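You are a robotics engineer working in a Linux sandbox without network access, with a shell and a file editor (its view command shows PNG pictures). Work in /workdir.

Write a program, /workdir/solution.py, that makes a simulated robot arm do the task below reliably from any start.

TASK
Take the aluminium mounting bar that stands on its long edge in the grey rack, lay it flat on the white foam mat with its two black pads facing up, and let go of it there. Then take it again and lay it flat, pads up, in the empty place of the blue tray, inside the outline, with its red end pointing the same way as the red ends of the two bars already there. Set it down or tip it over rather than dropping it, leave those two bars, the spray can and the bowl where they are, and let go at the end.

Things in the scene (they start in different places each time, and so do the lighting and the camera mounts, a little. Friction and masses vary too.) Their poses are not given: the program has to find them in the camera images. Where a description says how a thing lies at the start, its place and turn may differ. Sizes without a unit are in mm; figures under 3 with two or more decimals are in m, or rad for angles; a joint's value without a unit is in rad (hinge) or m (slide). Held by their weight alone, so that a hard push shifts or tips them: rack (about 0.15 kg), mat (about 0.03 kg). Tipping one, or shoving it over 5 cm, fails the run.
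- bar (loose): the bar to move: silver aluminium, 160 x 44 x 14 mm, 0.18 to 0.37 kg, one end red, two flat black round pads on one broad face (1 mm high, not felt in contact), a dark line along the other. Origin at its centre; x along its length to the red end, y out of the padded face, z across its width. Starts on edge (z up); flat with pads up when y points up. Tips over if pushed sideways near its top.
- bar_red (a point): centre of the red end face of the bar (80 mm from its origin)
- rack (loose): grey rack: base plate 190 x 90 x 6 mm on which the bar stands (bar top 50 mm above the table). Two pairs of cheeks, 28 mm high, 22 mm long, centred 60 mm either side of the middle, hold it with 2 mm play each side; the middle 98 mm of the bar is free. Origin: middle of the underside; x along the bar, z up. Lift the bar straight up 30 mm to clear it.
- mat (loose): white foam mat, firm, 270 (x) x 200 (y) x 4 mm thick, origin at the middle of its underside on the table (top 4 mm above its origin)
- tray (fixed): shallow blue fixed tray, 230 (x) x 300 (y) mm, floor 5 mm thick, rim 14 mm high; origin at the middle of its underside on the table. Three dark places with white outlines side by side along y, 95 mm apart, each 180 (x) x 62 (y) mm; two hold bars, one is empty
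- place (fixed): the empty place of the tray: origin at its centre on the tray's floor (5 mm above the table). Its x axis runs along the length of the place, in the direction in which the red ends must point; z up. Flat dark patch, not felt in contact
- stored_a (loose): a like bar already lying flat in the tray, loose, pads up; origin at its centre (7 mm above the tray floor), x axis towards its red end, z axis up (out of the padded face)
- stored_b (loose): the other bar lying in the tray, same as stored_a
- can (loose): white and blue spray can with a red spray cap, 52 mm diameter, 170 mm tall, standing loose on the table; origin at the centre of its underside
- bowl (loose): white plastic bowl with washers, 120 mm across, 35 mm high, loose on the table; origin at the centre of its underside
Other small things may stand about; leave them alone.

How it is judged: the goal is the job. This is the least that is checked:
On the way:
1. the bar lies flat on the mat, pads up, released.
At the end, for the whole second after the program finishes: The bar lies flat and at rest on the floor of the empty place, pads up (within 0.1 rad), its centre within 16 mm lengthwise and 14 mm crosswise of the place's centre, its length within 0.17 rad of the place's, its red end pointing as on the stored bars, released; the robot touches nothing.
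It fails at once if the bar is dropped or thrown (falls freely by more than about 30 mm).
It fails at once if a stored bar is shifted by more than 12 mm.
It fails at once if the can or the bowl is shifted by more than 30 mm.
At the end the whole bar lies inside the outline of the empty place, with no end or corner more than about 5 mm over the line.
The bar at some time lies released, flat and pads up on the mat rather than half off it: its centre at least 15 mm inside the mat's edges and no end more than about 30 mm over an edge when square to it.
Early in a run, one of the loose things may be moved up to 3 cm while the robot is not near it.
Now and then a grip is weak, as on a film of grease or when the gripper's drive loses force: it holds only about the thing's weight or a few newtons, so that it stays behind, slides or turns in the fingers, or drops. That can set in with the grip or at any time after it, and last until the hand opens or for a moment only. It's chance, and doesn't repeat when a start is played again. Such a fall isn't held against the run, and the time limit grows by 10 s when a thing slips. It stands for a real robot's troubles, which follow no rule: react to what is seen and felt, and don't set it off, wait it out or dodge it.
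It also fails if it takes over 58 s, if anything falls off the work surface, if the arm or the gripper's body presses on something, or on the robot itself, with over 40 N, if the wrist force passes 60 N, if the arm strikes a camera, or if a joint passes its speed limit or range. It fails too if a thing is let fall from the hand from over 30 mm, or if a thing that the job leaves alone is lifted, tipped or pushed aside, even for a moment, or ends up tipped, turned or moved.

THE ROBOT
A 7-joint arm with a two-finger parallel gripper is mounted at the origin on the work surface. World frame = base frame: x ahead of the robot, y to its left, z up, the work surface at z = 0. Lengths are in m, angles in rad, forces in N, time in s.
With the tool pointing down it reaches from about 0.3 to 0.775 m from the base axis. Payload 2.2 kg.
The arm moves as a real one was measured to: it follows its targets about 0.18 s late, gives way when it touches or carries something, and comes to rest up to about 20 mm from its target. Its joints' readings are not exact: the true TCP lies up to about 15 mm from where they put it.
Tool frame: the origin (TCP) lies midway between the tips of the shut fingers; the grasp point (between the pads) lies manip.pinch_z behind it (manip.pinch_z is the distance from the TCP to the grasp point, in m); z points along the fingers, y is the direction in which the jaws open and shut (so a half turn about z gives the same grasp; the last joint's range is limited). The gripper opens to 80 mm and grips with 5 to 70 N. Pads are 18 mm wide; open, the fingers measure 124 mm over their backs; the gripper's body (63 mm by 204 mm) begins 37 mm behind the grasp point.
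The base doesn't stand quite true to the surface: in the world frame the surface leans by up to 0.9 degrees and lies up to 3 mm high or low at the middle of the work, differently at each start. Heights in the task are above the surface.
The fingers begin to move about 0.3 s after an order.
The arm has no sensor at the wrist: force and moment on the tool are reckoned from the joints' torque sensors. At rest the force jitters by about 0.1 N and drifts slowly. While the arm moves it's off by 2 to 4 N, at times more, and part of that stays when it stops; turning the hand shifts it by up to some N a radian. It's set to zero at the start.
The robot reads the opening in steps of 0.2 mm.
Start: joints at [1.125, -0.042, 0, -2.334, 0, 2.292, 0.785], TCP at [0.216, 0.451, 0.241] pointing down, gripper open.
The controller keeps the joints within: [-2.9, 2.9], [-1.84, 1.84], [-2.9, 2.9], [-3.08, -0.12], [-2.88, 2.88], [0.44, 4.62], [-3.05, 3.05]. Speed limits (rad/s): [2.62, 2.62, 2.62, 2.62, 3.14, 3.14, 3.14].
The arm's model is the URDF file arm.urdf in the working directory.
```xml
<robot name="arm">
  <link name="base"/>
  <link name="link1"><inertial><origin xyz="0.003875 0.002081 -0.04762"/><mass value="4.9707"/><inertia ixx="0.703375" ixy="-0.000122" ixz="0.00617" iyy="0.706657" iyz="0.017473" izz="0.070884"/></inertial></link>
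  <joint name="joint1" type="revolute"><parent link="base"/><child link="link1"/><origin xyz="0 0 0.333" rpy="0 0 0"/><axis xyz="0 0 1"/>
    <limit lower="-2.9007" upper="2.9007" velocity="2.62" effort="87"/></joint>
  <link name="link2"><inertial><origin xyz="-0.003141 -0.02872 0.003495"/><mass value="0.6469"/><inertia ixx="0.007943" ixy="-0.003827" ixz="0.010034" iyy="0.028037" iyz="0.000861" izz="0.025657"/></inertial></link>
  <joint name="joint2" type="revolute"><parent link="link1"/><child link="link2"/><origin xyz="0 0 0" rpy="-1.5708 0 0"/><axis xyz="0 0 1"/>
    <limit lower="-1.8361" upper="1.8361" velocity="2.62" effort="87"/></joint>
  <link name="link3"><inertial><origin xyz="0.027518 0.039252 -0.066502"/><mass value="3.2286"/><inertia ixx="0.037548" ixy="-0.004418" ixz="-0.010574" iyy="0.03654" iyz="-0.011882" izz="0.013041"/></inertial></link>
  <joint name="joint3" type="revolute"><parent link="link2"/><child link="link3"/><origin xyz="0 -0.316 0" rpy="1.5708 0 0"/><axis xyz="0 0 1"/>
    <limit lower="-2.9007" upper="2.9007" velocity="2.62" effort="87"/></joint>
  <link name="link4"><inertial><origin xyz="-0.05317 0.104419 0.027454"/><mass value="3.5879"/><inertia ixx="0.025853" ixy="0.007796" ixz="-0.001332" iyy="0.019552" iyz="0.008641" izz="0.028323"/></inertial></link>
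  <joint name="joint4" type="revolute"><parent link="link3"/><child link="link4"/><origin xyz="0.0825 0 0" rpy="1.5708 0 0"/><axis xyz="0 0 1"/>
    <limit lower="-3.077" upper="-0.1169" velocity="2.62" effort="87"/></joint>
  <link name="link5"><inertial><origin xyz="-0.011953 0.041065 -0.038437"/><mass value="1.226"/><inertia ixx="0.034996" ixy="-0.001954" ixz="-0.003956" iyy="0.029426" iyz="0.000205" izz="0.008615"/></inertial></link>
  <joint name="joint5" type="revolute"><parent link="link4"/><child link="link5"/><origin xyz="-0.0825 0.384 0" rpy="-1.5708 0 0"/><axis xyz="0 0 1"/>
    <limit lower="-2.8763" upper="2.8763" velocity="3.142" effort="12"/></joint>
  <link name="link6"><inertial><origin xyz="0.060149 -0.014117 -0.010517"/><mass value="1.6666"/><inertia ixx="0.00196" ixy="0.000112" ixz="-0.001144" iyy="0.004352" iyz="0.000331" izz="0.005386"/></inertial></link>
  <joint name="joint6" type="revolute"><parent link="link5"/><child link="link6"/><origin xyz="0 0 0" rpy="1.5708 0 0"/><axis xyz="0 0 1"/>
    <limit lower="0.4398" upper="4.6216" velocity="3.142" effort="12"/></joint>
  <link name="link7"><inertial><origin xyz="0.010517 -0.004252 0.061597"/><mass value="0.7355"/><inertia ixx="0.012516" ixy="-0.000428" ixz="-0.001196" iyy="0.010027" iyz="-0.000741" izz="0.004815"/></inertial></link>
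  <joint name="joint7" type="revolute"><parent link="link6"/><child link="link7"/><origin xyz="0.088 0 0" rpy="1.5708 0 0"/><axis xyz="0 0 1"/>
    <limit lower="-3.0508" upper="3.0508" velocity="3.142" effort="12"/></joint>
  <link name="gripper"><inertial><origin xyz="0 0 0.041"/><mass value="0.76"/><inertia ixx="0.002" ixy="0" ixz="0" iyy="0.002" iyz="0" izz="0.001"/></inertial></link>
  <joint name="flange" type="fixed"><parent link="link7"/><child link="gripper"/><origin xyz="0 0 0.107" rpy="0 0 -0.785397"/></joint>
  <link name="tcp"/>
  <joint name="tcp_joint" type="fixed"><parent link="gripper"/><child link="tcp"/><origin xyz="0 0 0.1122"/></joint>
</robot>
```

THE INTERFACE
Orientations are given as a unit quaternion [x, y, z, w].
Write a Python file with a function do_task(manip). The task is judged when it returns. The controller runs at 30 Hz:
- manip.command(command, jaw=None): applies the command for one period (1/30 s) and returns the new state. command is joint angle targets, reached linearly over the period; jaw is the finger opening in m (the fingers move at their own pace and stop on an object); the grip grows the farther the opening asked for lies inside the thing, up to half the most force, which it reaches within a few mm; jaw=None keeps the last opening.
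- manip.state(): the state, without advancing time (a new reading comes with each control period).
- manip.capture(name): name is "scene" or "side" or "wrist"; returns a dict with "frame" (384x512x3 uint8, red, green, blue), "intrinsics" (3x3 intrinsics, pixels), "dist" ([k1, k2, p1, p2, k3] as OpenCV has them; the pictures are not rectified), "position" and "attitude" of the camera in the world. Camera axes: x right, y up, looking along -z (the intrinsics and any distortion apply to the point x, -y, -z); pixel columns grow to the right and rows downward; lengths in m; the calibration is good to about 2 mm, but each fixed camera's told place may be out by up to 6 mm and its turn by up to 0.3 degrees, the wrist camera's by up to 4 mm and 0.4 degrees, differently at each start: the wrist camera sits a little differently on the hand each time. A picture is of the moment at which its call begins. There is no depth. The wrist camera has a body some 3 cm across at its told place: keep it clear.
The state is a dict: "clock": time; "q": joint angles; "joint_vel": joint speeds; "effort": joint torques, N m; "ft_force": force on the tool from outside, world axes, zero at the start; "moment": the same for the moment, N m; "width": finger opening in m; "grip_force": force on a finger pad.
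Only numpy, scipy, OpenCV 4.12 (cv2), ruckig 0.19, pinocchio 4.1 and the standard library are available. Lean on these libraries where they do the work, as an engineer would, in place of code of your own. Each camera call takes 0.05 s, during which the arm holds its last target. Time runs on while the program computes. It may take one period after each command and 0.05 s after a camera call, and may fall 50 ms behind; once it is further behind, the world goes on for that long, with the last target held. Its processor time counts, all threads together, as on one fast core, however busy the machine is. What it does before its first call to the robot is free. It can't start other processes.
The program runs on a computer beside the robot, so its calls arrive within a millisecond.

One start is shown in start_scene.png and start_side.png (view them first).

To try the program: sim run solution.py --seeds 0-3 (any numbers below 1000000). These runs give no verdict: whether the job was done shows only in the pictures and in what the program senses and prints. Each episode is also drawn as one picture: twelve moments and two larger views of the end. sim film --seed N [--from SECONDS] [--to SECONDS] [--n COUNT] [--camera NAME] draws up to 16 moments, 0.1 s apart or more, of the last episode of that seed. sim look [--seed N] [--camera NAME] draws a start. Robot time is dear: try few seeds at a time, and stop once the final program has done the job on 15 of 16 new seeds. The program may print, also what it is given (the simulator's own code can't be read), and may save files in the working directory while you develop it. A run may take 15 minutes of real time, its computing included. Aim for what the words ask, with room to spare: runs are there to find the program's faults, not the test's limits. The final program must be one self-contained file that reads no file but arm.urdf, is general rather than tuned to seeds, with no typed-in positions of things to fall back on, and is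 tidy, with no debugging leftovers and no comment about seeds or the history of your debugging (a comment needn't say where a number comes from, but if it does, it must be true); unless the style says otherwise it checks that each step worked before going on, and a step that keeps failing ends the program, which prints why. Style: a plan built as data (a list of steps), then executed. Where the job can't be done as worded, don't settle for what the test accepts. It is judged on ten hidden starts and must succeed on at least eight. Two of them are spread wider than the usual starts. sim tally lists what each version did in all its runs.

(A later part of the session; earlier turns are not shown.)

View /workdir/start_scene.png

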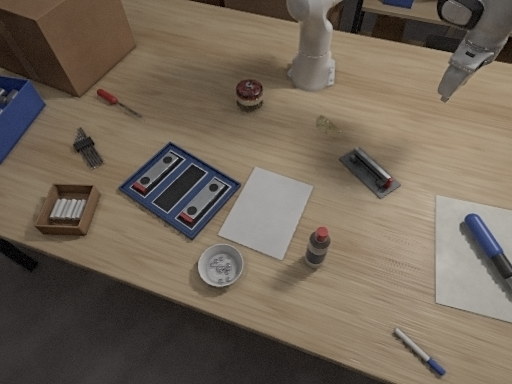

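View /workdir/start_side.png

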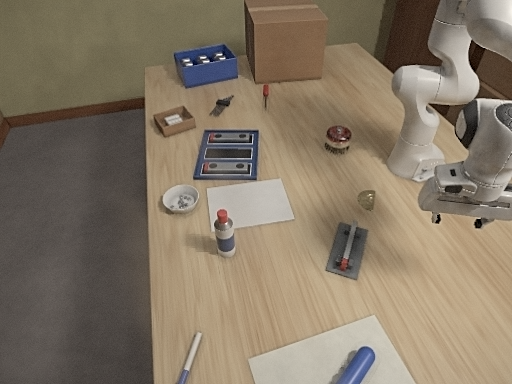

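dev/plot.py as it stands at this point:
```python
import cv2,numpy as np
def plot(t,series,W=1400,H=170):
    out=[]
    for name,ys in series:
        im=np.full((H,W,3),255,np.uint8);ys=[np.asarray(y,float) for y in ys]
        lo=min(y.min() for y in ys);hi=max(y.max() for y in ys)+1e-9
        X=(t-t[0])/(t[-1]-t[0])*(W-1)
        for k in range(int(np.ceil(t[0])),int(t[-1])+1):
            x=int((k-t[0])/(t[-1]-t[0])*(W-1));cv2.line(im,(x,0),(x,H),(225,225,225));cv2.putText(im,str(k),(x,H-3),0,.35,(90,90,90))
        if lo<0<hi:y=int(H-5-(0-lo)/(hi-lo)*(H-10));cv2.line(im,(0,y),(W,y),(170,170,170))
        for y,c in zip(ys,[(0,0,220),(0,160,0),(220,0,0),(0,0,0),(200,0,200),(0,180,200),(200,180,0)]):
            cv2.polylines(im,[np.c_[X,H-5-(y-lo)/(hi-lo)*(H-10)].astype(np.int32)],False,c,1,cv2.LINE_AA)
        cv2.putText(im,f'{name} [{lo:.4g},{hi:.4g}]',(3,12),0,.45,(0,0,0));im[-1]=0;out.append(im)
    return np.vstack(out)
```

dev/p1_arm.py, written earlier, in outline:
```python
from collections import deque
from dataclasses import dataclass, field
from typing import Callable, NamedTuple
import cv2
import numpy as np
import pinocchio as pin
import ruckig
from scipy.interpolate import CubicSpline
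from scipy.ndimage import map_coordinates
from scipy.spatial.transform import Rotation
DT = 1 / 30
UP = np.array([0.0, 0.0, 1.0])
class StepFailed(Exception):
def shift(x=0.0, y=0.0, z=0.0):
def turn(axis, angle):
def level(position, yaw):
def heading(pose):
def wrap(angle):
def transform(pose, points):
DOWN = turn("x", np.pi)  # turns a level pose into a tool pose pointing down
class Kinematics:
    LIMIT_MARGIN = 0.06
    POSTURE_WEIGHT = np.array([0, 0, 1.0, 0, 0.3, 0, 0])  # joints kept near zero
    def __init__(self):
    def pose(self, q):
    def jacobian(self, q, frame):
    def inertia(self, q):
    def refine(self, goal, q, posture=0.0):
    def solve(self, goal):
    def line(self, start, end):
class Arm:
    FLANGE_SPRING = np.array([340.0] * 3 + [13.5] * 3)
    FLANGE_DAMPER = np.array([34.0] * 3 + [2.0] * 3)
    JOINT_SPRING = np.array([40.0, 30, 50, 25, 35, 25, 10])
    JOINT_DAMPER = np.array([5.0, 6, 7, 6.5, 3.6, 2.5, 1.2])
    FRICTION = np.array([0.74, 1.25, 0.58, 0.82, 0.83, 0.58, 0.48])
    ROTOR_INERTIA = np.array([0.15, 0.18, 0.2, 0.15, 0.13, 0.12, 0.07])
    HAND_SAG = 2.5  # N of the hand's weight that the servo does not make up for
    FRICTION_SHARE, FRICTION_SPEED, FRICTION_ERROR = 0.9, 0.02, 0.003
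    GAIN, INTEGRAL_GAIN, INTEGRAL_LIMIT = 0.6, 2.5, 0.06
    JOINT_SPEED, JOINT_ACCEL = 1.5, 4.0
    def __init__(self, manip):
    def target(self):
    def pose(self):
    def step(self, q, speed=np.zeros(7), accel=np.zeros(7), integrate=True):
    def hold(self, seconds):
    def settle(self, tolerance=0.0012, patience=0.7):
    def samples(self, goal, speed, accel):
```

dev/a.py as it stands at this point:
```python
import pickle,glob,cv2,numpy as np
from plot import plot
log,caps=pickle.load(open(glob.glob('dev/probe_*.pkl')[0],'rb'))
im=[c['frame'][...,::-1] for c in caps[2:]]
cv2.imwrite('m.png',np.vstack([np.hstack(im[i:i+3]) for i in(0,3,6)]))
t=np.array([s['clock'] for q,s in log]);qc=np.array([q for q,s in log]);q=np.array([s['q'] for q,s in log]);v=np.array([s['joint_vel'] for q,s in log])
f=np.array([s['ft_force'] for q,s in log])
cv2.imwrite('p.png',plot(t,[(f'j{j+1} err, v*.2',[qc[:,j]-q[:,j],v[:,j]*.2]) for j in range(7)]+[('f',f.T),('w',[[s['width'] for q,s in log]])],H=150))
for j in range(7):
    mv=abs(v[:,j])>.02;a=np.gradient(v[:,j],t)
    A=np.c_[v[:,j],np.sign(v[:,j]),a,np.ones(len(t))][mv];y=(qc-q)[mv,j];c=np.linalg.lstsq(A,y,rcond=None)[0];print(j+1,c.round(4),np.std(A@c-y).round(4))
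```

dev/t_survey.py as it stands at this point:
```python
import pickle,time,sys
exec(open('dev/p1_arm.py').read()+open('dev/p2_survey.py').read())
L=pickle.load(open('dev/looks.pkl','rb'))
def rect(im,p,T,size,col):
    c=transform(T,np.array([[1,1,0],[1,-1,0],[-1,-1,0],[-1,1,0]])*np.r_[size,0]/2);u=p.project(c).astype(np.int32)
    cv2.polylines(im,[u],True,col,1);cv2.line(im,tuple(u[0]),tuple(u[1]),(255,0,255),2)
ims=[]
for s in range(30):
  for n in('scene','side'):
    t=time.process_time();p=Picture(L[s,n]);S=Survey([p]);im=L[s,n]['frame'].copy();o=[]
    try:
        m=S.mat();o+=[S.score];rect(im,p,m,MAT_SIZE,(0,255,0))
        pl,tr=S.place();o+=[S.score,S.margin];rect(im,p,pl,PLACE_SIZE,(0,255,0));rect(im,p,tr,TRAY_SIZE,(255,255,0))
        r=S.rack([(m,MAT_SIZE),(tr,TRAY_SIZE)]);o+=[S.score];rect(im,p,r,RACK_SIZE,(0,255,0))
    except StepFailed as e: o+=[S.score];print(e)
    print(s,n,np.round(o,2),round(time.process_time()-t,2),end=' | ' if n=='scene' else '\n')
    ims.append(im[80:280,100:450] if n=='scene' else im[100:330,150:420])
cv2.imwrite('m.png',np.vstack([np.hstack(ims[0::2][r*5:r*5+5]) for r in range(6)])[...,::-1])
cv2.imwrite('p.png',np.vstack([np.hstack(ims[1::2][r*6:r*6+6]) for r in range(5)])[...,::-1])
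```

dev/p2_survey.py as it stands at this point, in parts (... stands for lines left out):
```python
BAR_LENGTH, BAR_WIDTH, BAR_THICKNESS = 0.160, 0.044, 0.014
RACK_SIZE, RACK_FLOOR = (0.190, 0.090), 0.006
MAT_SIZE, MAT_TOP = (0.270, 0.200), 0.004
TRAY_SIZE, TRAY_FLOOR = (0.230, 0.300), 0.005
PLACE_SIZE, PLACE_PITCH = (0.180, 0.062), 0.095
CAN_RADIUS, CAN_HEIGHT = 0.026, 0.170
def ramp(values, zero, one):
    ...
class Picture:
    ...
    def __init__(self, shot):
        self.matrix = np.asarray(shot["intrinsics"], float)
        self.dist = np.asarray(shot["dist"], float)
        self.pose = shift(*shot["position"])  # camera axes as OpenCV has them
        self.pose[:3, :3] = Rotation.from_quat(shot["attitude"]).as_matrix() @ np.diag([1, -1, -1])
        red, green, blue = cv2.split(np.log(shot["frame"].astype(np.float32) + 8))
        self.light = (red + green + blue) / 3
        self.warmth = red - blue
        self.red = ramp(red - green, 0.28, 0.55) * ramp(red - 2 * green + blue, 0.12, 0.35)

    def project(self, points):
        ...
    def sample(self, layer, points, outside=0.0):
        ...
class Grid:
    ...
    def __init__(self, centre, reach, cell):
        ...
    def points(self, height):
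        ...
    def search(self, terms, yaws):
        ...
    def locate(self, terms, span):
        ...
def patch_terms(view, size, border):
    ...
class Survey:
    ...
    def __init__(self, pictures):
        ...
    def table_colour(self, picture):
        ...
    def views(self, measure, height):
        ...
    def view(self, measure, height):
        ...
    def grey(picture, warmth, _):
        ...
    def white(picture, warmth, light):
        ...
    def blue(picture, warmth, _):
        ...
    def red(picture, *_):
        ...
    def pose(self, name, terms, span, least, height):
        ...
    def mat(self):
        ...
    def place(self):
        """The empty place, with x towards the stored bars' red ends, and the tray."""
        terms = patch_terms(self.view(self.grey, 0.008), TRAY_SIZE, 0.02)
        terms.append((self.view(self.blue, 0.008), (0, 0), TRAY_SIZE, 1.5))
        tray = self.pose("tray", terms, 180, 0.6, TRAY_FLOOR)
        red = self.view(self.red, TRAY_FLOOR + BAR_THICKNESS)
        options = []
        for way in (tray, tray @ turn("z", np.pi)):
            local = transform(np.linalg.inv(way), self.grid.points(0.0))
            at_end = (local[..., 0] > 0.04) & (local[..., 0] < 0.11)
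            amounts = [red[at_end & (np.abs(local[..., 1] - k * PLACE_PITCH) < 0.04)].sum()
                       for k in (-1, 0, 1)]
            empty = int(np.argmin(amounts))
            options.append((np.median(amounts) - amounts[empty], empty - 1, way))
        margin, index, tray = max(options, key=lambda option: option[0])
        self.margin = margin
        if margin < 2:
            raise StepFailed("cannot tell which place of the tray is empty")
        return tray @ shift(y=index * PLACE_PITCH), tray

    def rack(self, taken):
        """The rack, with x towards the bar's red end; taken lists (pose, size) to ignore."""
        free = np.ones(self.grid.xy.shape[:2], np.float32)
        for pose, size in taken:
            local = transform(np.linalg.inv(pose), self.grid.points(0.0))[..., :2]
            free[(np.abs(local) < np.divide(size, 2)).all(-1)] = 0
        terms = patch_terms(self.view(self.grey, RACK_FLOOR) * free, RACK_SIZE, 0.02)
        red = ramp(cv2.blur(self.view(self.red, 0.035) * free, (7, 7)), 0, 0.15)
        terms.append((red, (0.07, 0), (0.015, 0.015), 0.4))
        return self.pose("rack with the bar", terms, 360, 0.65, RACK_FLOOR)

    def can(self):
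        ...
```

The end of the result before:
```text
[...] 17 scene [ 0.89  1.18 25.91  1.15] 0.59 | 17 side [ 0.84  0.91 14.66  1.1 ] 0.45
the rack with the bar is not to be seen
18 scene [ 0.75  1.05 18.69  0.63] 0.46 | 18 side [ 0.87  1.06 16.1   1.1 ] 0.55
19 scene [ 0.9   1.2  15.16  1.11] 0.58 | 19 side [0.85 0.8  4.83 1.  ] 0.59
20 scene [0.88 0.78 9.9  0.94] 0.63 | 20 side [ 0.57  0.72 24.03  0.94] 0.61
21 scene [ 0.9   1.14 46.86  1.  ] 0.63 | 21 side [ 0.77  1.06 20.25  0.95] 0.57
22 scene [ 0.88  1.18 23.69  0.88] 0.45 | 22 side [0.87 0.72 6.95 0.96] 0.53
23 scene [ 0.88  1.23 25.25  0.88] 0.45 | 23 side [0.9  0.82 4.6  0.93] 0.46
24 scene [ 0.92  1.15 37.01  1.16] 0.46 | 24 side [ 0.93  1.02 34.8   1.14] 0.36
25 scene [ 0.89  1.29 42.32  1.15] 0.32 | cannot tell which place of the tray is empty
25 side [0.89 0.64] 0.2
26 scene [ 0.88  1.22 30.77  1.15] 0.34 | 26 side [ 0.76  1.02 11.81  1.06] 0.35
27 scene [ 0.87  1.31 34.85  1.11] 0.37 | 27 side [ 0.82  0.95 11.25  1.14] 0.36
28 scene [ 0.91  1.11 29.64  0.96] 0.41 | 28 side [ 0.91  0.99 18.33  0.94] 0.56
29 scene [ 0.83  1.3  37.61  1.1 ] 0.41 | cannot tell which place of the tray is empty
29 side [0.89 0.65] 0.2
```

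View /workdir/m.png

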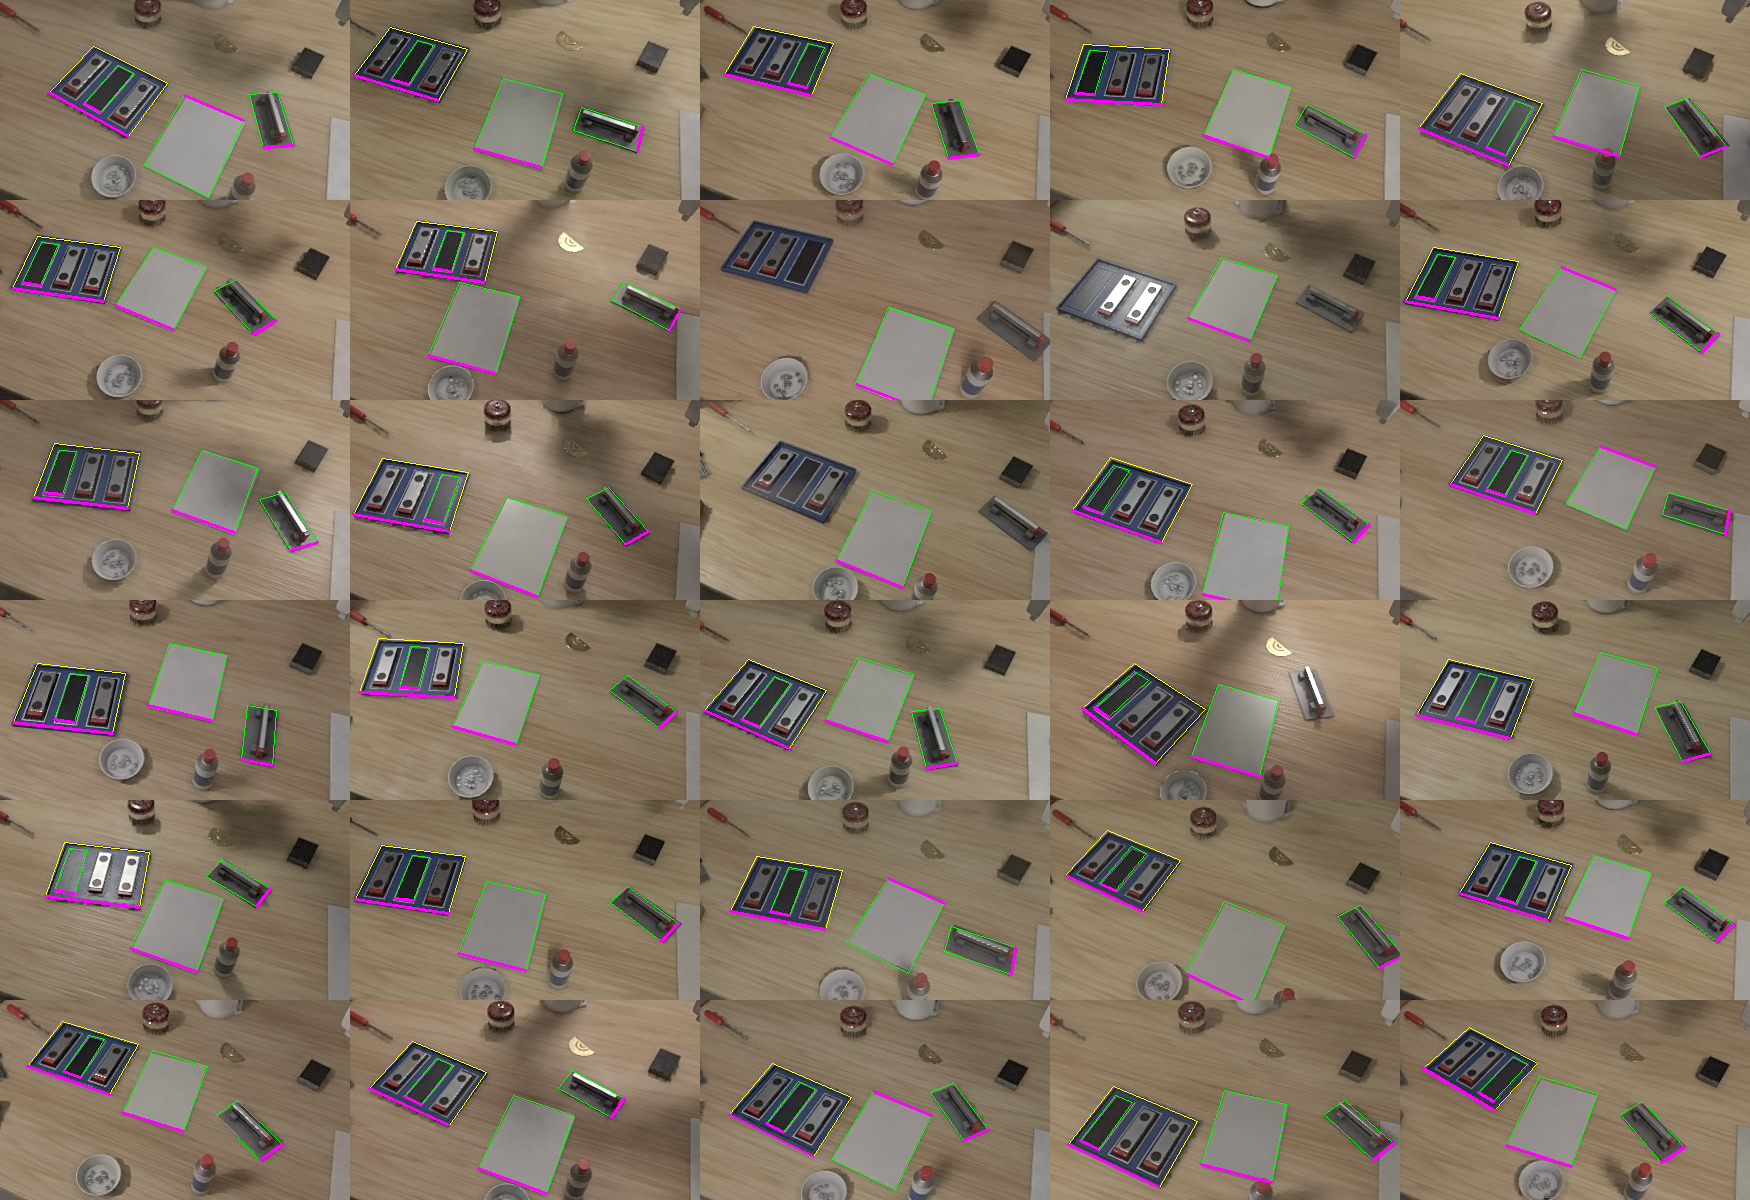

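```bash
cd /workdir; cat > dev/t_red.py <<'E'
import pickle,cv2,numpy as np
L=pickle.load(open('dev/looks.pkl','rb'));rows=[]
for k in[(7,'scene'),(8,'scene'),(12,'scene'),(18,'scene'),(7,'side'),(11,'side'),(29,'side')]:
    im=L[k]['frame'];im=im[90:290,110:450] if k[1]=='scene' else im[100:300,130:470]
    r,g,b=cv2.split(np.log(im.astype(np.float32)+8));a=r-g;c=r-2*g+b;w=r-b
    print(k,np.median(a),np.median(c),np.median(w))
    a=a-np.median(a);c=c-np.median(c);w=w-np.median(w)
    G=lambda x,lo,hi:np.dstack([np.uint8(np.clip((x-lo)/(hi-lo),0,1)*255)]*3)
    rows.append(np.hstack([im,G(a,-.1,.3),G(c,0,.4),G(np.minimum(a+.1,c),.12,.3),G(w,0,-.4)]))
cv2.imwrite('m.png',np.vstack(rows)[...,::-1])
E
python3 dev/t_red.py
```

View /workdir/m.png

```text
(7, 'scene') 0.1614232 -0.024415016 0.352077
(8, 'scene') 0.10265398 -0.0762043 0.28347158
(12, 'scene') 0.10536051 -0.10369682 0.31766272
(18, 'scene') 0.14595413 -0.037942886 0.33484745
(7, 'side') 0.13815022 -0.05183983 0.33286428
(11, 'side') 0.112039566 -0.06856203 0.2978344
(29, 'side') 0.12475157 -0.089681625 0.34377146
```

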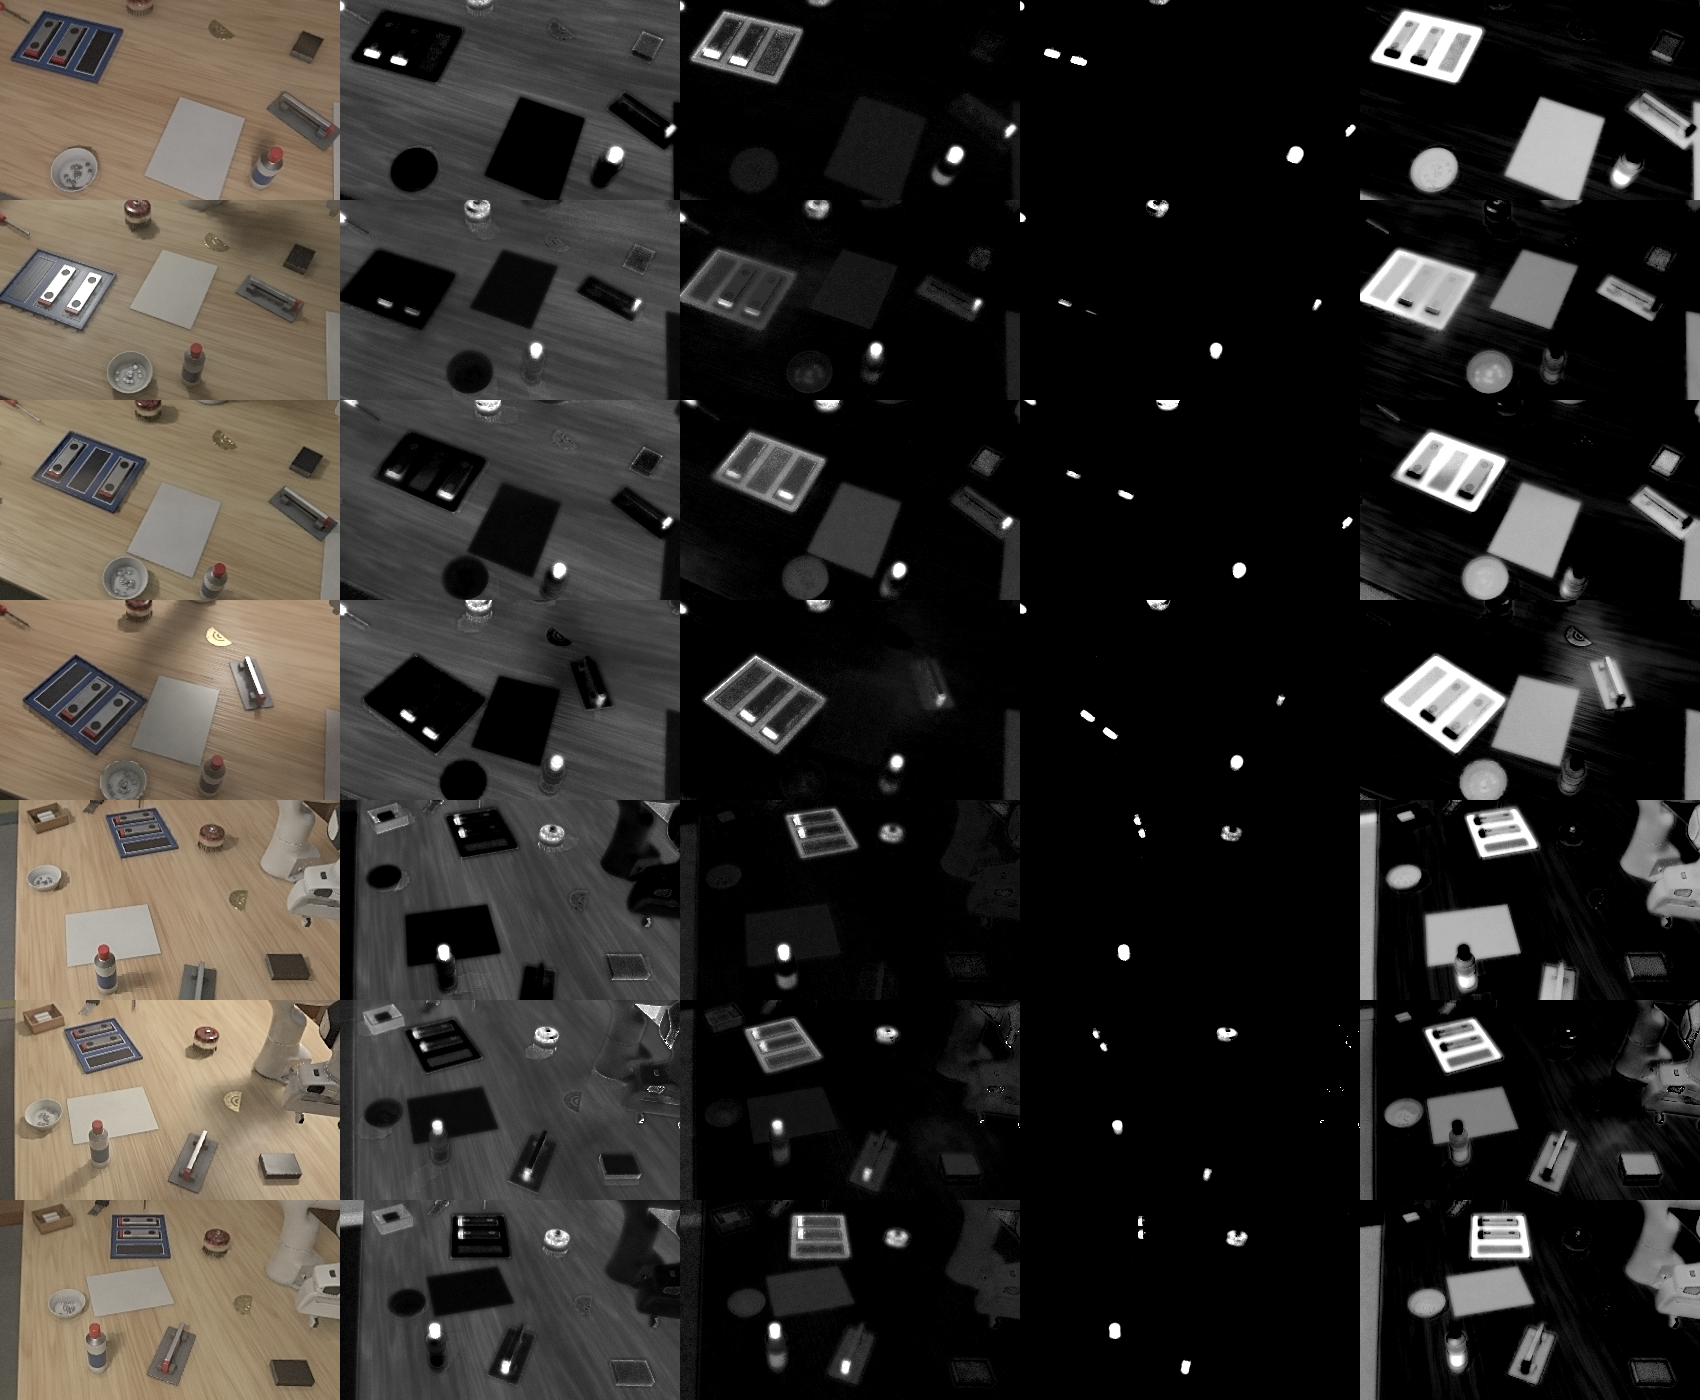

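```bash
cd /workdir; python3 - <<'E'
s=open('dev/p2_survey.py').read()
s=s.replace("self.red = ramp(red - green, 0.28, 0.55) * ramp(red - 2 * green + blue, 0.12, 0.35)","self.red = ramp(np.minimum(red - green, red - 2 * green + blue + 0.06), 0.13, 0.30)")
s=s.replace("terms, 360, 0.65","terms, 360, 0.5").replace("terms, 180, 0.6,","terms, 180, 0.5,")
open('dev/p2_survey.py','w').write(s)
E
OMP_NUM_THREADS=1 OPENBLAS_NUM_THREADS=1 python3 dev/t_survey.py | awk 'NR%3==0||/cannot|not to/'
cat dev/p1_arm.py dev/p2_survey.py > dev/probe2.py; cat >> dev/probe2.py <<'E'
import pickle,time
def do_task(m):
    arm=Arm(m);caps=[];log=[]
    arm.watch=lambda:log.append((arm.state,(arm.recent[0]+arm.recent[1])/2))
    def cap(n):
        c=m.capture(n);caps.append(dict(c,name=n,q=arm.state['q'],width=arm.state['width']));return Picture(c)
    S=Survey([cap('scene'),cap('side')]);mat=S.mat();place,tray=S.place();rack=S.rack([(mat,MAT_SIZE),(tray,TRAY_SIZE)]);can=S.can()
    print(m.state()['clock'],S.score,can,[(p[:2,3].round(3),round(heading(p),2)) for p in(mat,place,rack)])
    def go(T):
        t=arm.state['clock'];arm.move(T);t1=arm.state['clock'];arm.settle();print(round(t1-t,2),round(arm.state['clock']-t1,2),((arm.pose()-T)[:3,3]*1e3).round(1));cap('wrist')
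    go(rack@shift(.02,.014,.17)@DOWN);go(rack@shift(0,0,.085)@DOWN)
    arm.move(rack@shift(0,0,.19)@DOWN)
    go(tray@shift(0,0,.2)@DOWN)
    go(tray@shift(0,0 if np.linalg.norm((place-tray)[:3,3])>.01 else .095,.11)@DOWN)
    go(place@shift(0,0,.05)@DOWN)
    pickle.dump((log,caps,dict(mat=mat,place=place,tray=tray,rack=rack)),open(f'dev/view_{int(time.time())}.pkl','wb'))
E
sim run dev/probe2.py --seeds 8-8; sim run dev/probe2.py --seeds 14-14
cat > dev/a.py <<'E'
import pickle,glob,cv2,numpy as np,sys
from plot import plot
from p1_arm import *
K=Kinematics();rows=[]
for f in sorted(glob.glob('dev/view_*.pkl')):
    log,caps,_=pickle.load(open(f,'rb'))
    im=[c['frame'][...,::-1] for c in caps[1:]];rows+=[np.hstack(im[:3]),np.hstack(im[3:])]
cv2.imwrite('m.png',np.vstack(rows))
t=np.array([s['clock'] for s,r in log]);e=np.array([r-s['q'] for s,r in log]);x=np.array([(K.pose(r)-K.pose(s['q']))[:3,3] for s,r in log])
cv2.imwrite('p.png',plot(t,[('e',e.T),('x',x.T),('f',np.array([s['ft_force'] for s,r in log]).T),('v',np.array([s['joint_vel'] for s,r in log]).T)],H=220))
E
python3 dev/a.py
```

View /workdir/m.png

View /workdir/p.png

```text
2 scene [ 0.91  1.24 52.72  1.14] 0.37 | 2 side [ 0.85  0.94 61.61  1.04] 0.46
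5 scene [ 0.92  1.11 53.25  1.14] 0.48 | 5 side [ 0.86  1.15 55.58  1.09] 0.42
cannot tell which place of the tray is empty
7 scene [0.84 0.96] 0.21 | cannot tell which place of the tray is empty
9 scene [ 0.92  1.19 50.54  1.11] 0.42 | 9 side [ 0.84  0.74 46.72  0.94] 0.39
12 scene [ 0.88  1.04 22.07  0.99] 0.39 | 12 side [ 0.87  0.67 18.14  1.  ] 0.45
15 scene [ 0.91  1.08 56.19  1.19] 0.45 | 15 side [ 0.88  0.98 36.99  1.05] 0.5
18 scene [ 0.75  1.05 39.49  0.97] 0.35 | 18 side [ 0.87  1.06 35.23  1.11] 0.35
21 scene [ 0.9   1.14 66.15  1.  ] 0.35 | 21 side [ 0.77  1.06 45.56  0.95] 0.34
24 scene [ 0.92  1.15 57.83  1.16] 0.37 | 24 side [ 0.93  1.02 58.35  1.14] 0.38
25 scene [ 0.89  1.29 55.5   1.15] 0.6 | cannot tell which place of the tray is empty
26 scene [ 0.88  1.22 45.36  1.15] 0.53 | 26 side [ 0.76  1.02 37.56  1.07] 0.57
29 scene [ 0.83  1.3  55.49  1.1 ] 0.49 | cannot tell which place of the tray is empty
seed 8: ran (10.66 s, 0.51 s of it while the program computed)
  peaks (forces smoothed over 0.04 s; joint_speed as a share of its limit): {'wrist_N': 1.73, 'joint_speed': 0.36}
  printed:
    0.6083 0.4259471595287323 [0.74 0.18] [(array([0.453, 0.045]), np.float64(-0.07)), (array([ 0.576, -0.4  ]), np.float64(-0.03)), (array([0.402, 0.336]), np.float64(1.26))]
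    1.71 0.47 [-0.2 -1.1  0.2]
    0.85 0.3 [-0.6  0.3  0.3]
    2.23 0.7 [-1.2 -0.6 -0.1]
    0.85 0.33 [-0.6  0.1 -0. ]
    0.92 0.03 [0.3 0.6 0.2]
seed 8 drawn, picture: /workdir/pics/film_2_8.png
1 run
seed 14: ran (10.32 s, 0.24 s of it while the program computed)
  peaks (forces smoothed over 0.04 s; joint_speed as a share of its limit): {'wrist_N': 1.69, 'joint_speed': 0.44}
  printed:
    0.3417 0.6117424964904785 [0.725 0.295] [(array([0.429, 0.138]), np.float64(3.04)), (array([ 0.505, -0.195]), np.float64(0.0)), (array([0.445, 0.395]), np.float64(1.57))]
    1.51 0.7 [ 0.1 -1.3 -0. ]
    0.85 0.3 [-0.4 -0.2  0.2]
    2.07 0.4 [-1.  -0.4  0.4]
    0.98 0.3 [-0.1 -0.1  0.5]
    0.92 0.03 [0.1 0.9 0.5]
seed 14 drawn, picture: /workdir/pics/film_3_14.png
1 run
```

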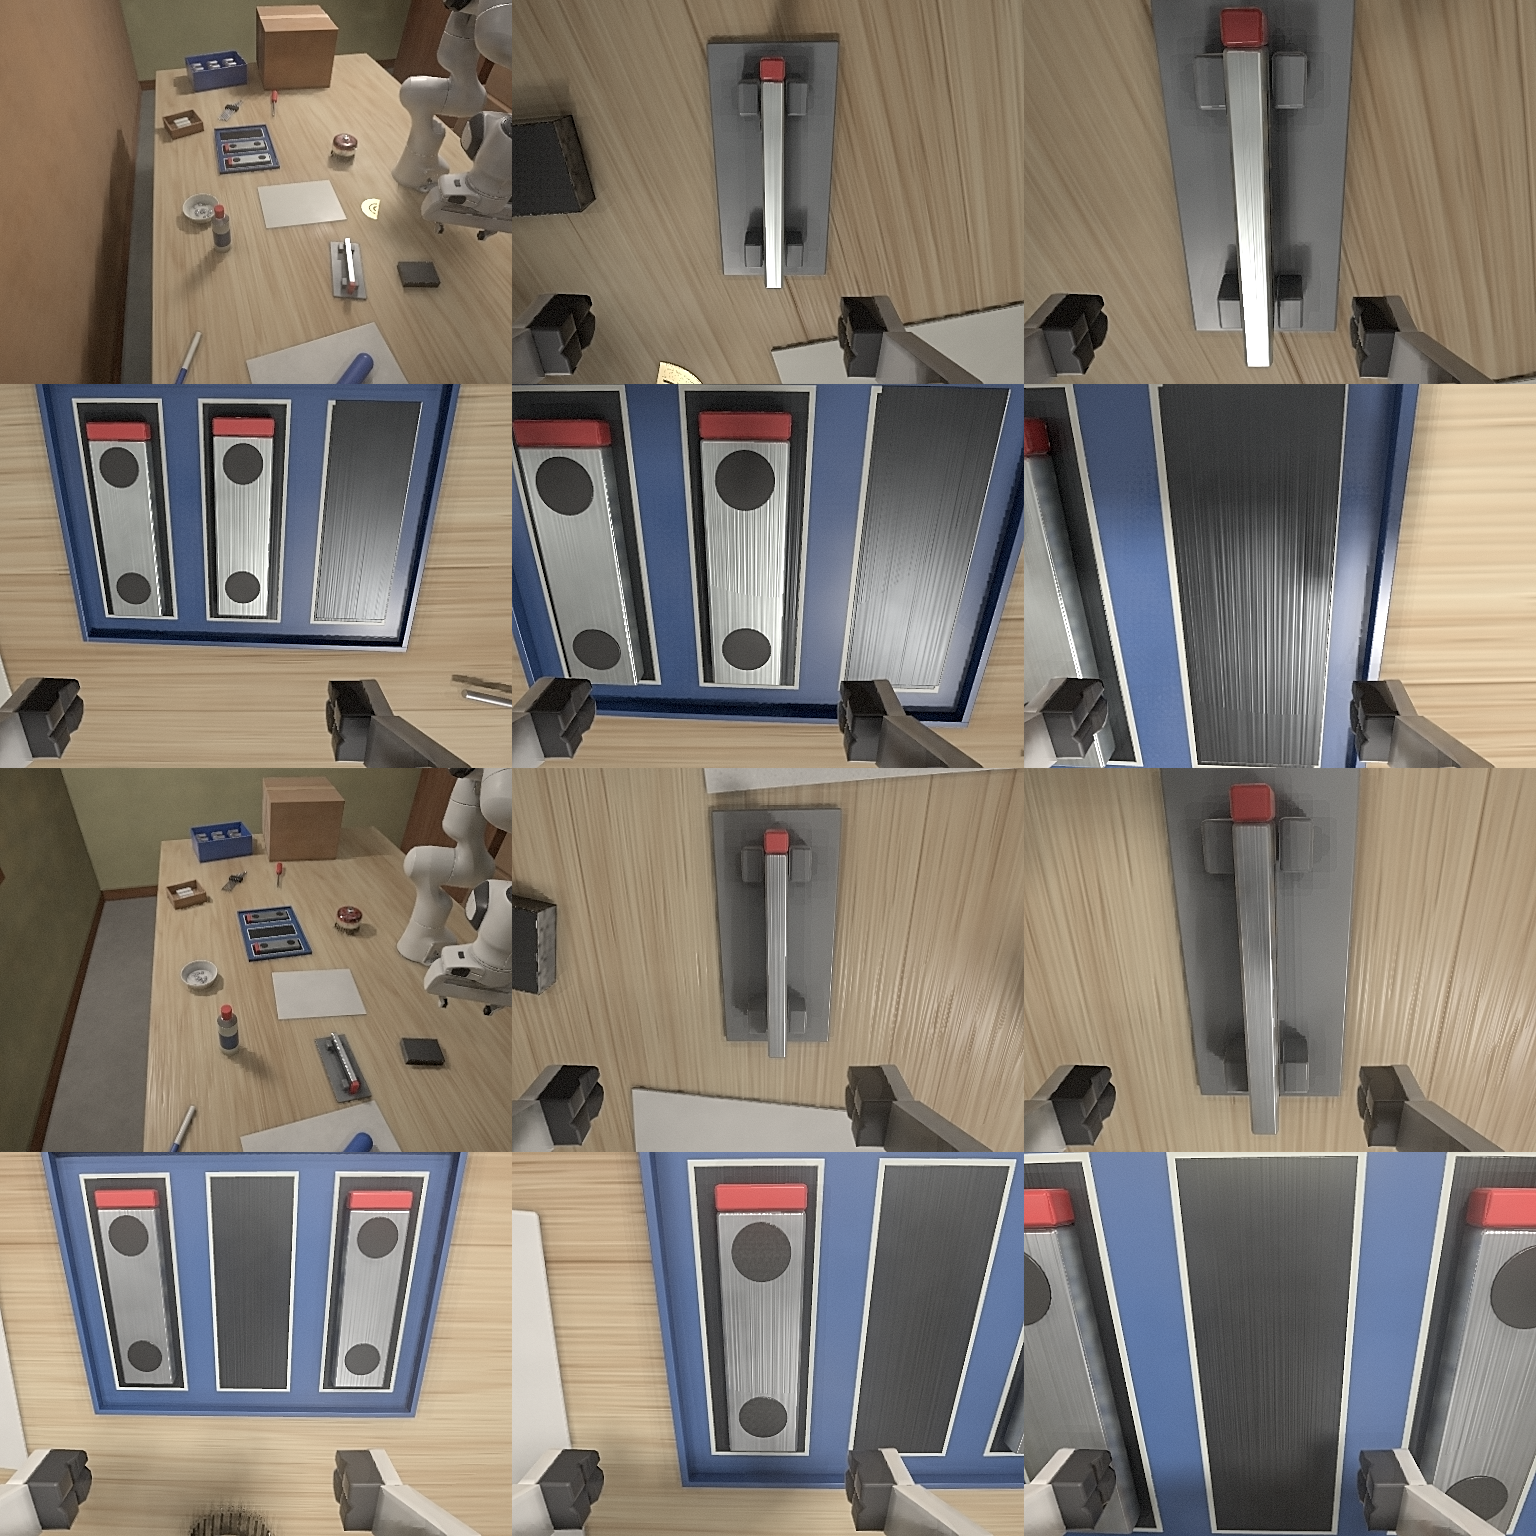

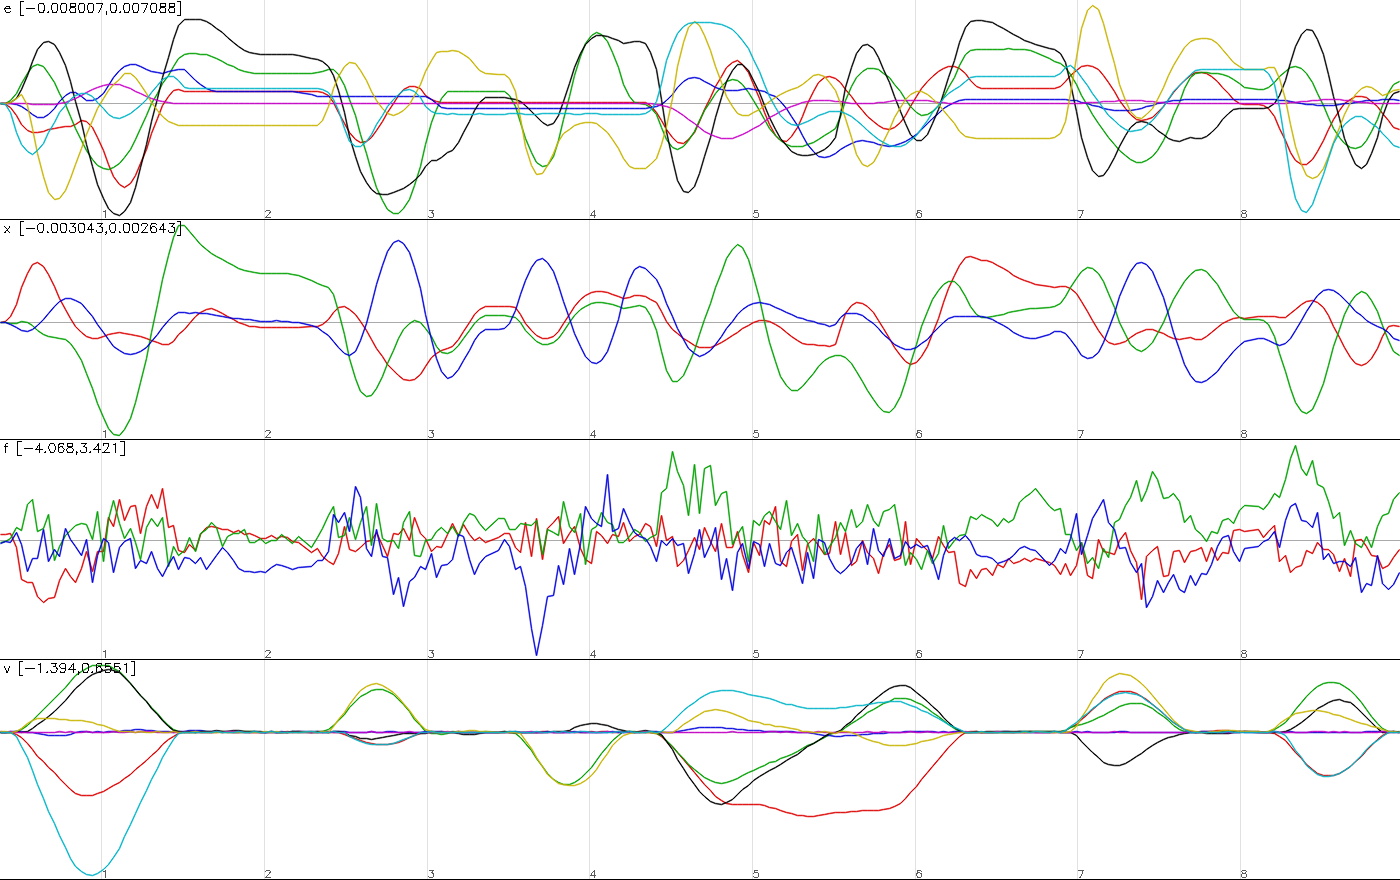

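```bash
cd /workdir; cat > dev/a.py <<'E'
import pickle,glob
exec(open('dev/p1_arm.py').read()+open('dev/p2_survey.py').read())
log,caps,W=pickle.load(open(sorted(glob.glob('dev/view_*.pkl'))[1],'rb'))
def o(c,T,z,w,h,cell=.00025):
    p=Picture(c);x,y=np.meshgrid(np.arange(-w,w,cell),np.arange(h,-h,-cell));P=transform(T,np.dstack([x,y,x*0+z]))
    im=p.sample(c['frame'],P)
    for k in np.arange(-w,w,.01): cv2.line(im,(round((k+w)/cell),0),(round((k+w)/cell),10),(0,255,0))
    for k in np.arange(-h,h,.01): cv2.line(im,(0,round((k+h)/cell)),(10,round((k+h)/cell)),(0,255,0))
    return im
T=W['tray']
a=o(caps[4],T,0,.13,.16);b=o(caps[5],T@shift(y=.095),.014,.13,.06);c=o(caps[3],W['rack'],.044,.13,.05);d=o(caps[6],T,0,.13,.05)
cv2.imwrite('m.png',np.hstack([a,cv2.resize(np.vstack([b,c,d]),a.shape[1::-1])])[...,::-1])
K=Kinematics()
for f in sorted(glob.glob('dev/view_*.pkl')):
    c=pickle.load(open(f,'rb'))[1][3];X=np.linalg.inv(K.pose(c['q']))@Picture(c).pose;print(X.round(4),c['intrinsics'])
E
python3 dev/a.py
```

View /workdir/m.png

```text
[[ 9.00e-04 -9.31e-01 -3.65e-01  7.97e-02]
 [ 1.00e+00  6.00e-04  8.00e-04  1.41e-02]
 [-5.00e-04 -3.65e-01  9.31e-01 -9.14e-02]
 [ 0.00e+00  0.00e+00  0.00e+00  1.00e+00]] [[352.70918162   0.         252.58507905]
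 [  0.         352.70918162 182.75867489]
 [  0.           0.           1.        ]]
[[ 9.00e-04 -9.31e-01 -3.65e-01  7.97e-02]
 [ 1.00e+00  6.00e-04  8.00e-04  1.41e-02]
 [-5.00e-04 -3.65e-01  9.31e-01 -9.14e-02]
 [ 0.00e+00  0.00e+00  0.00e+00  1.00e+00]] [[352.70918162   0.         252.58507905]
 [  0.         352.70918162 182.75867489]
 [  0.           0.           1.        ]]
```

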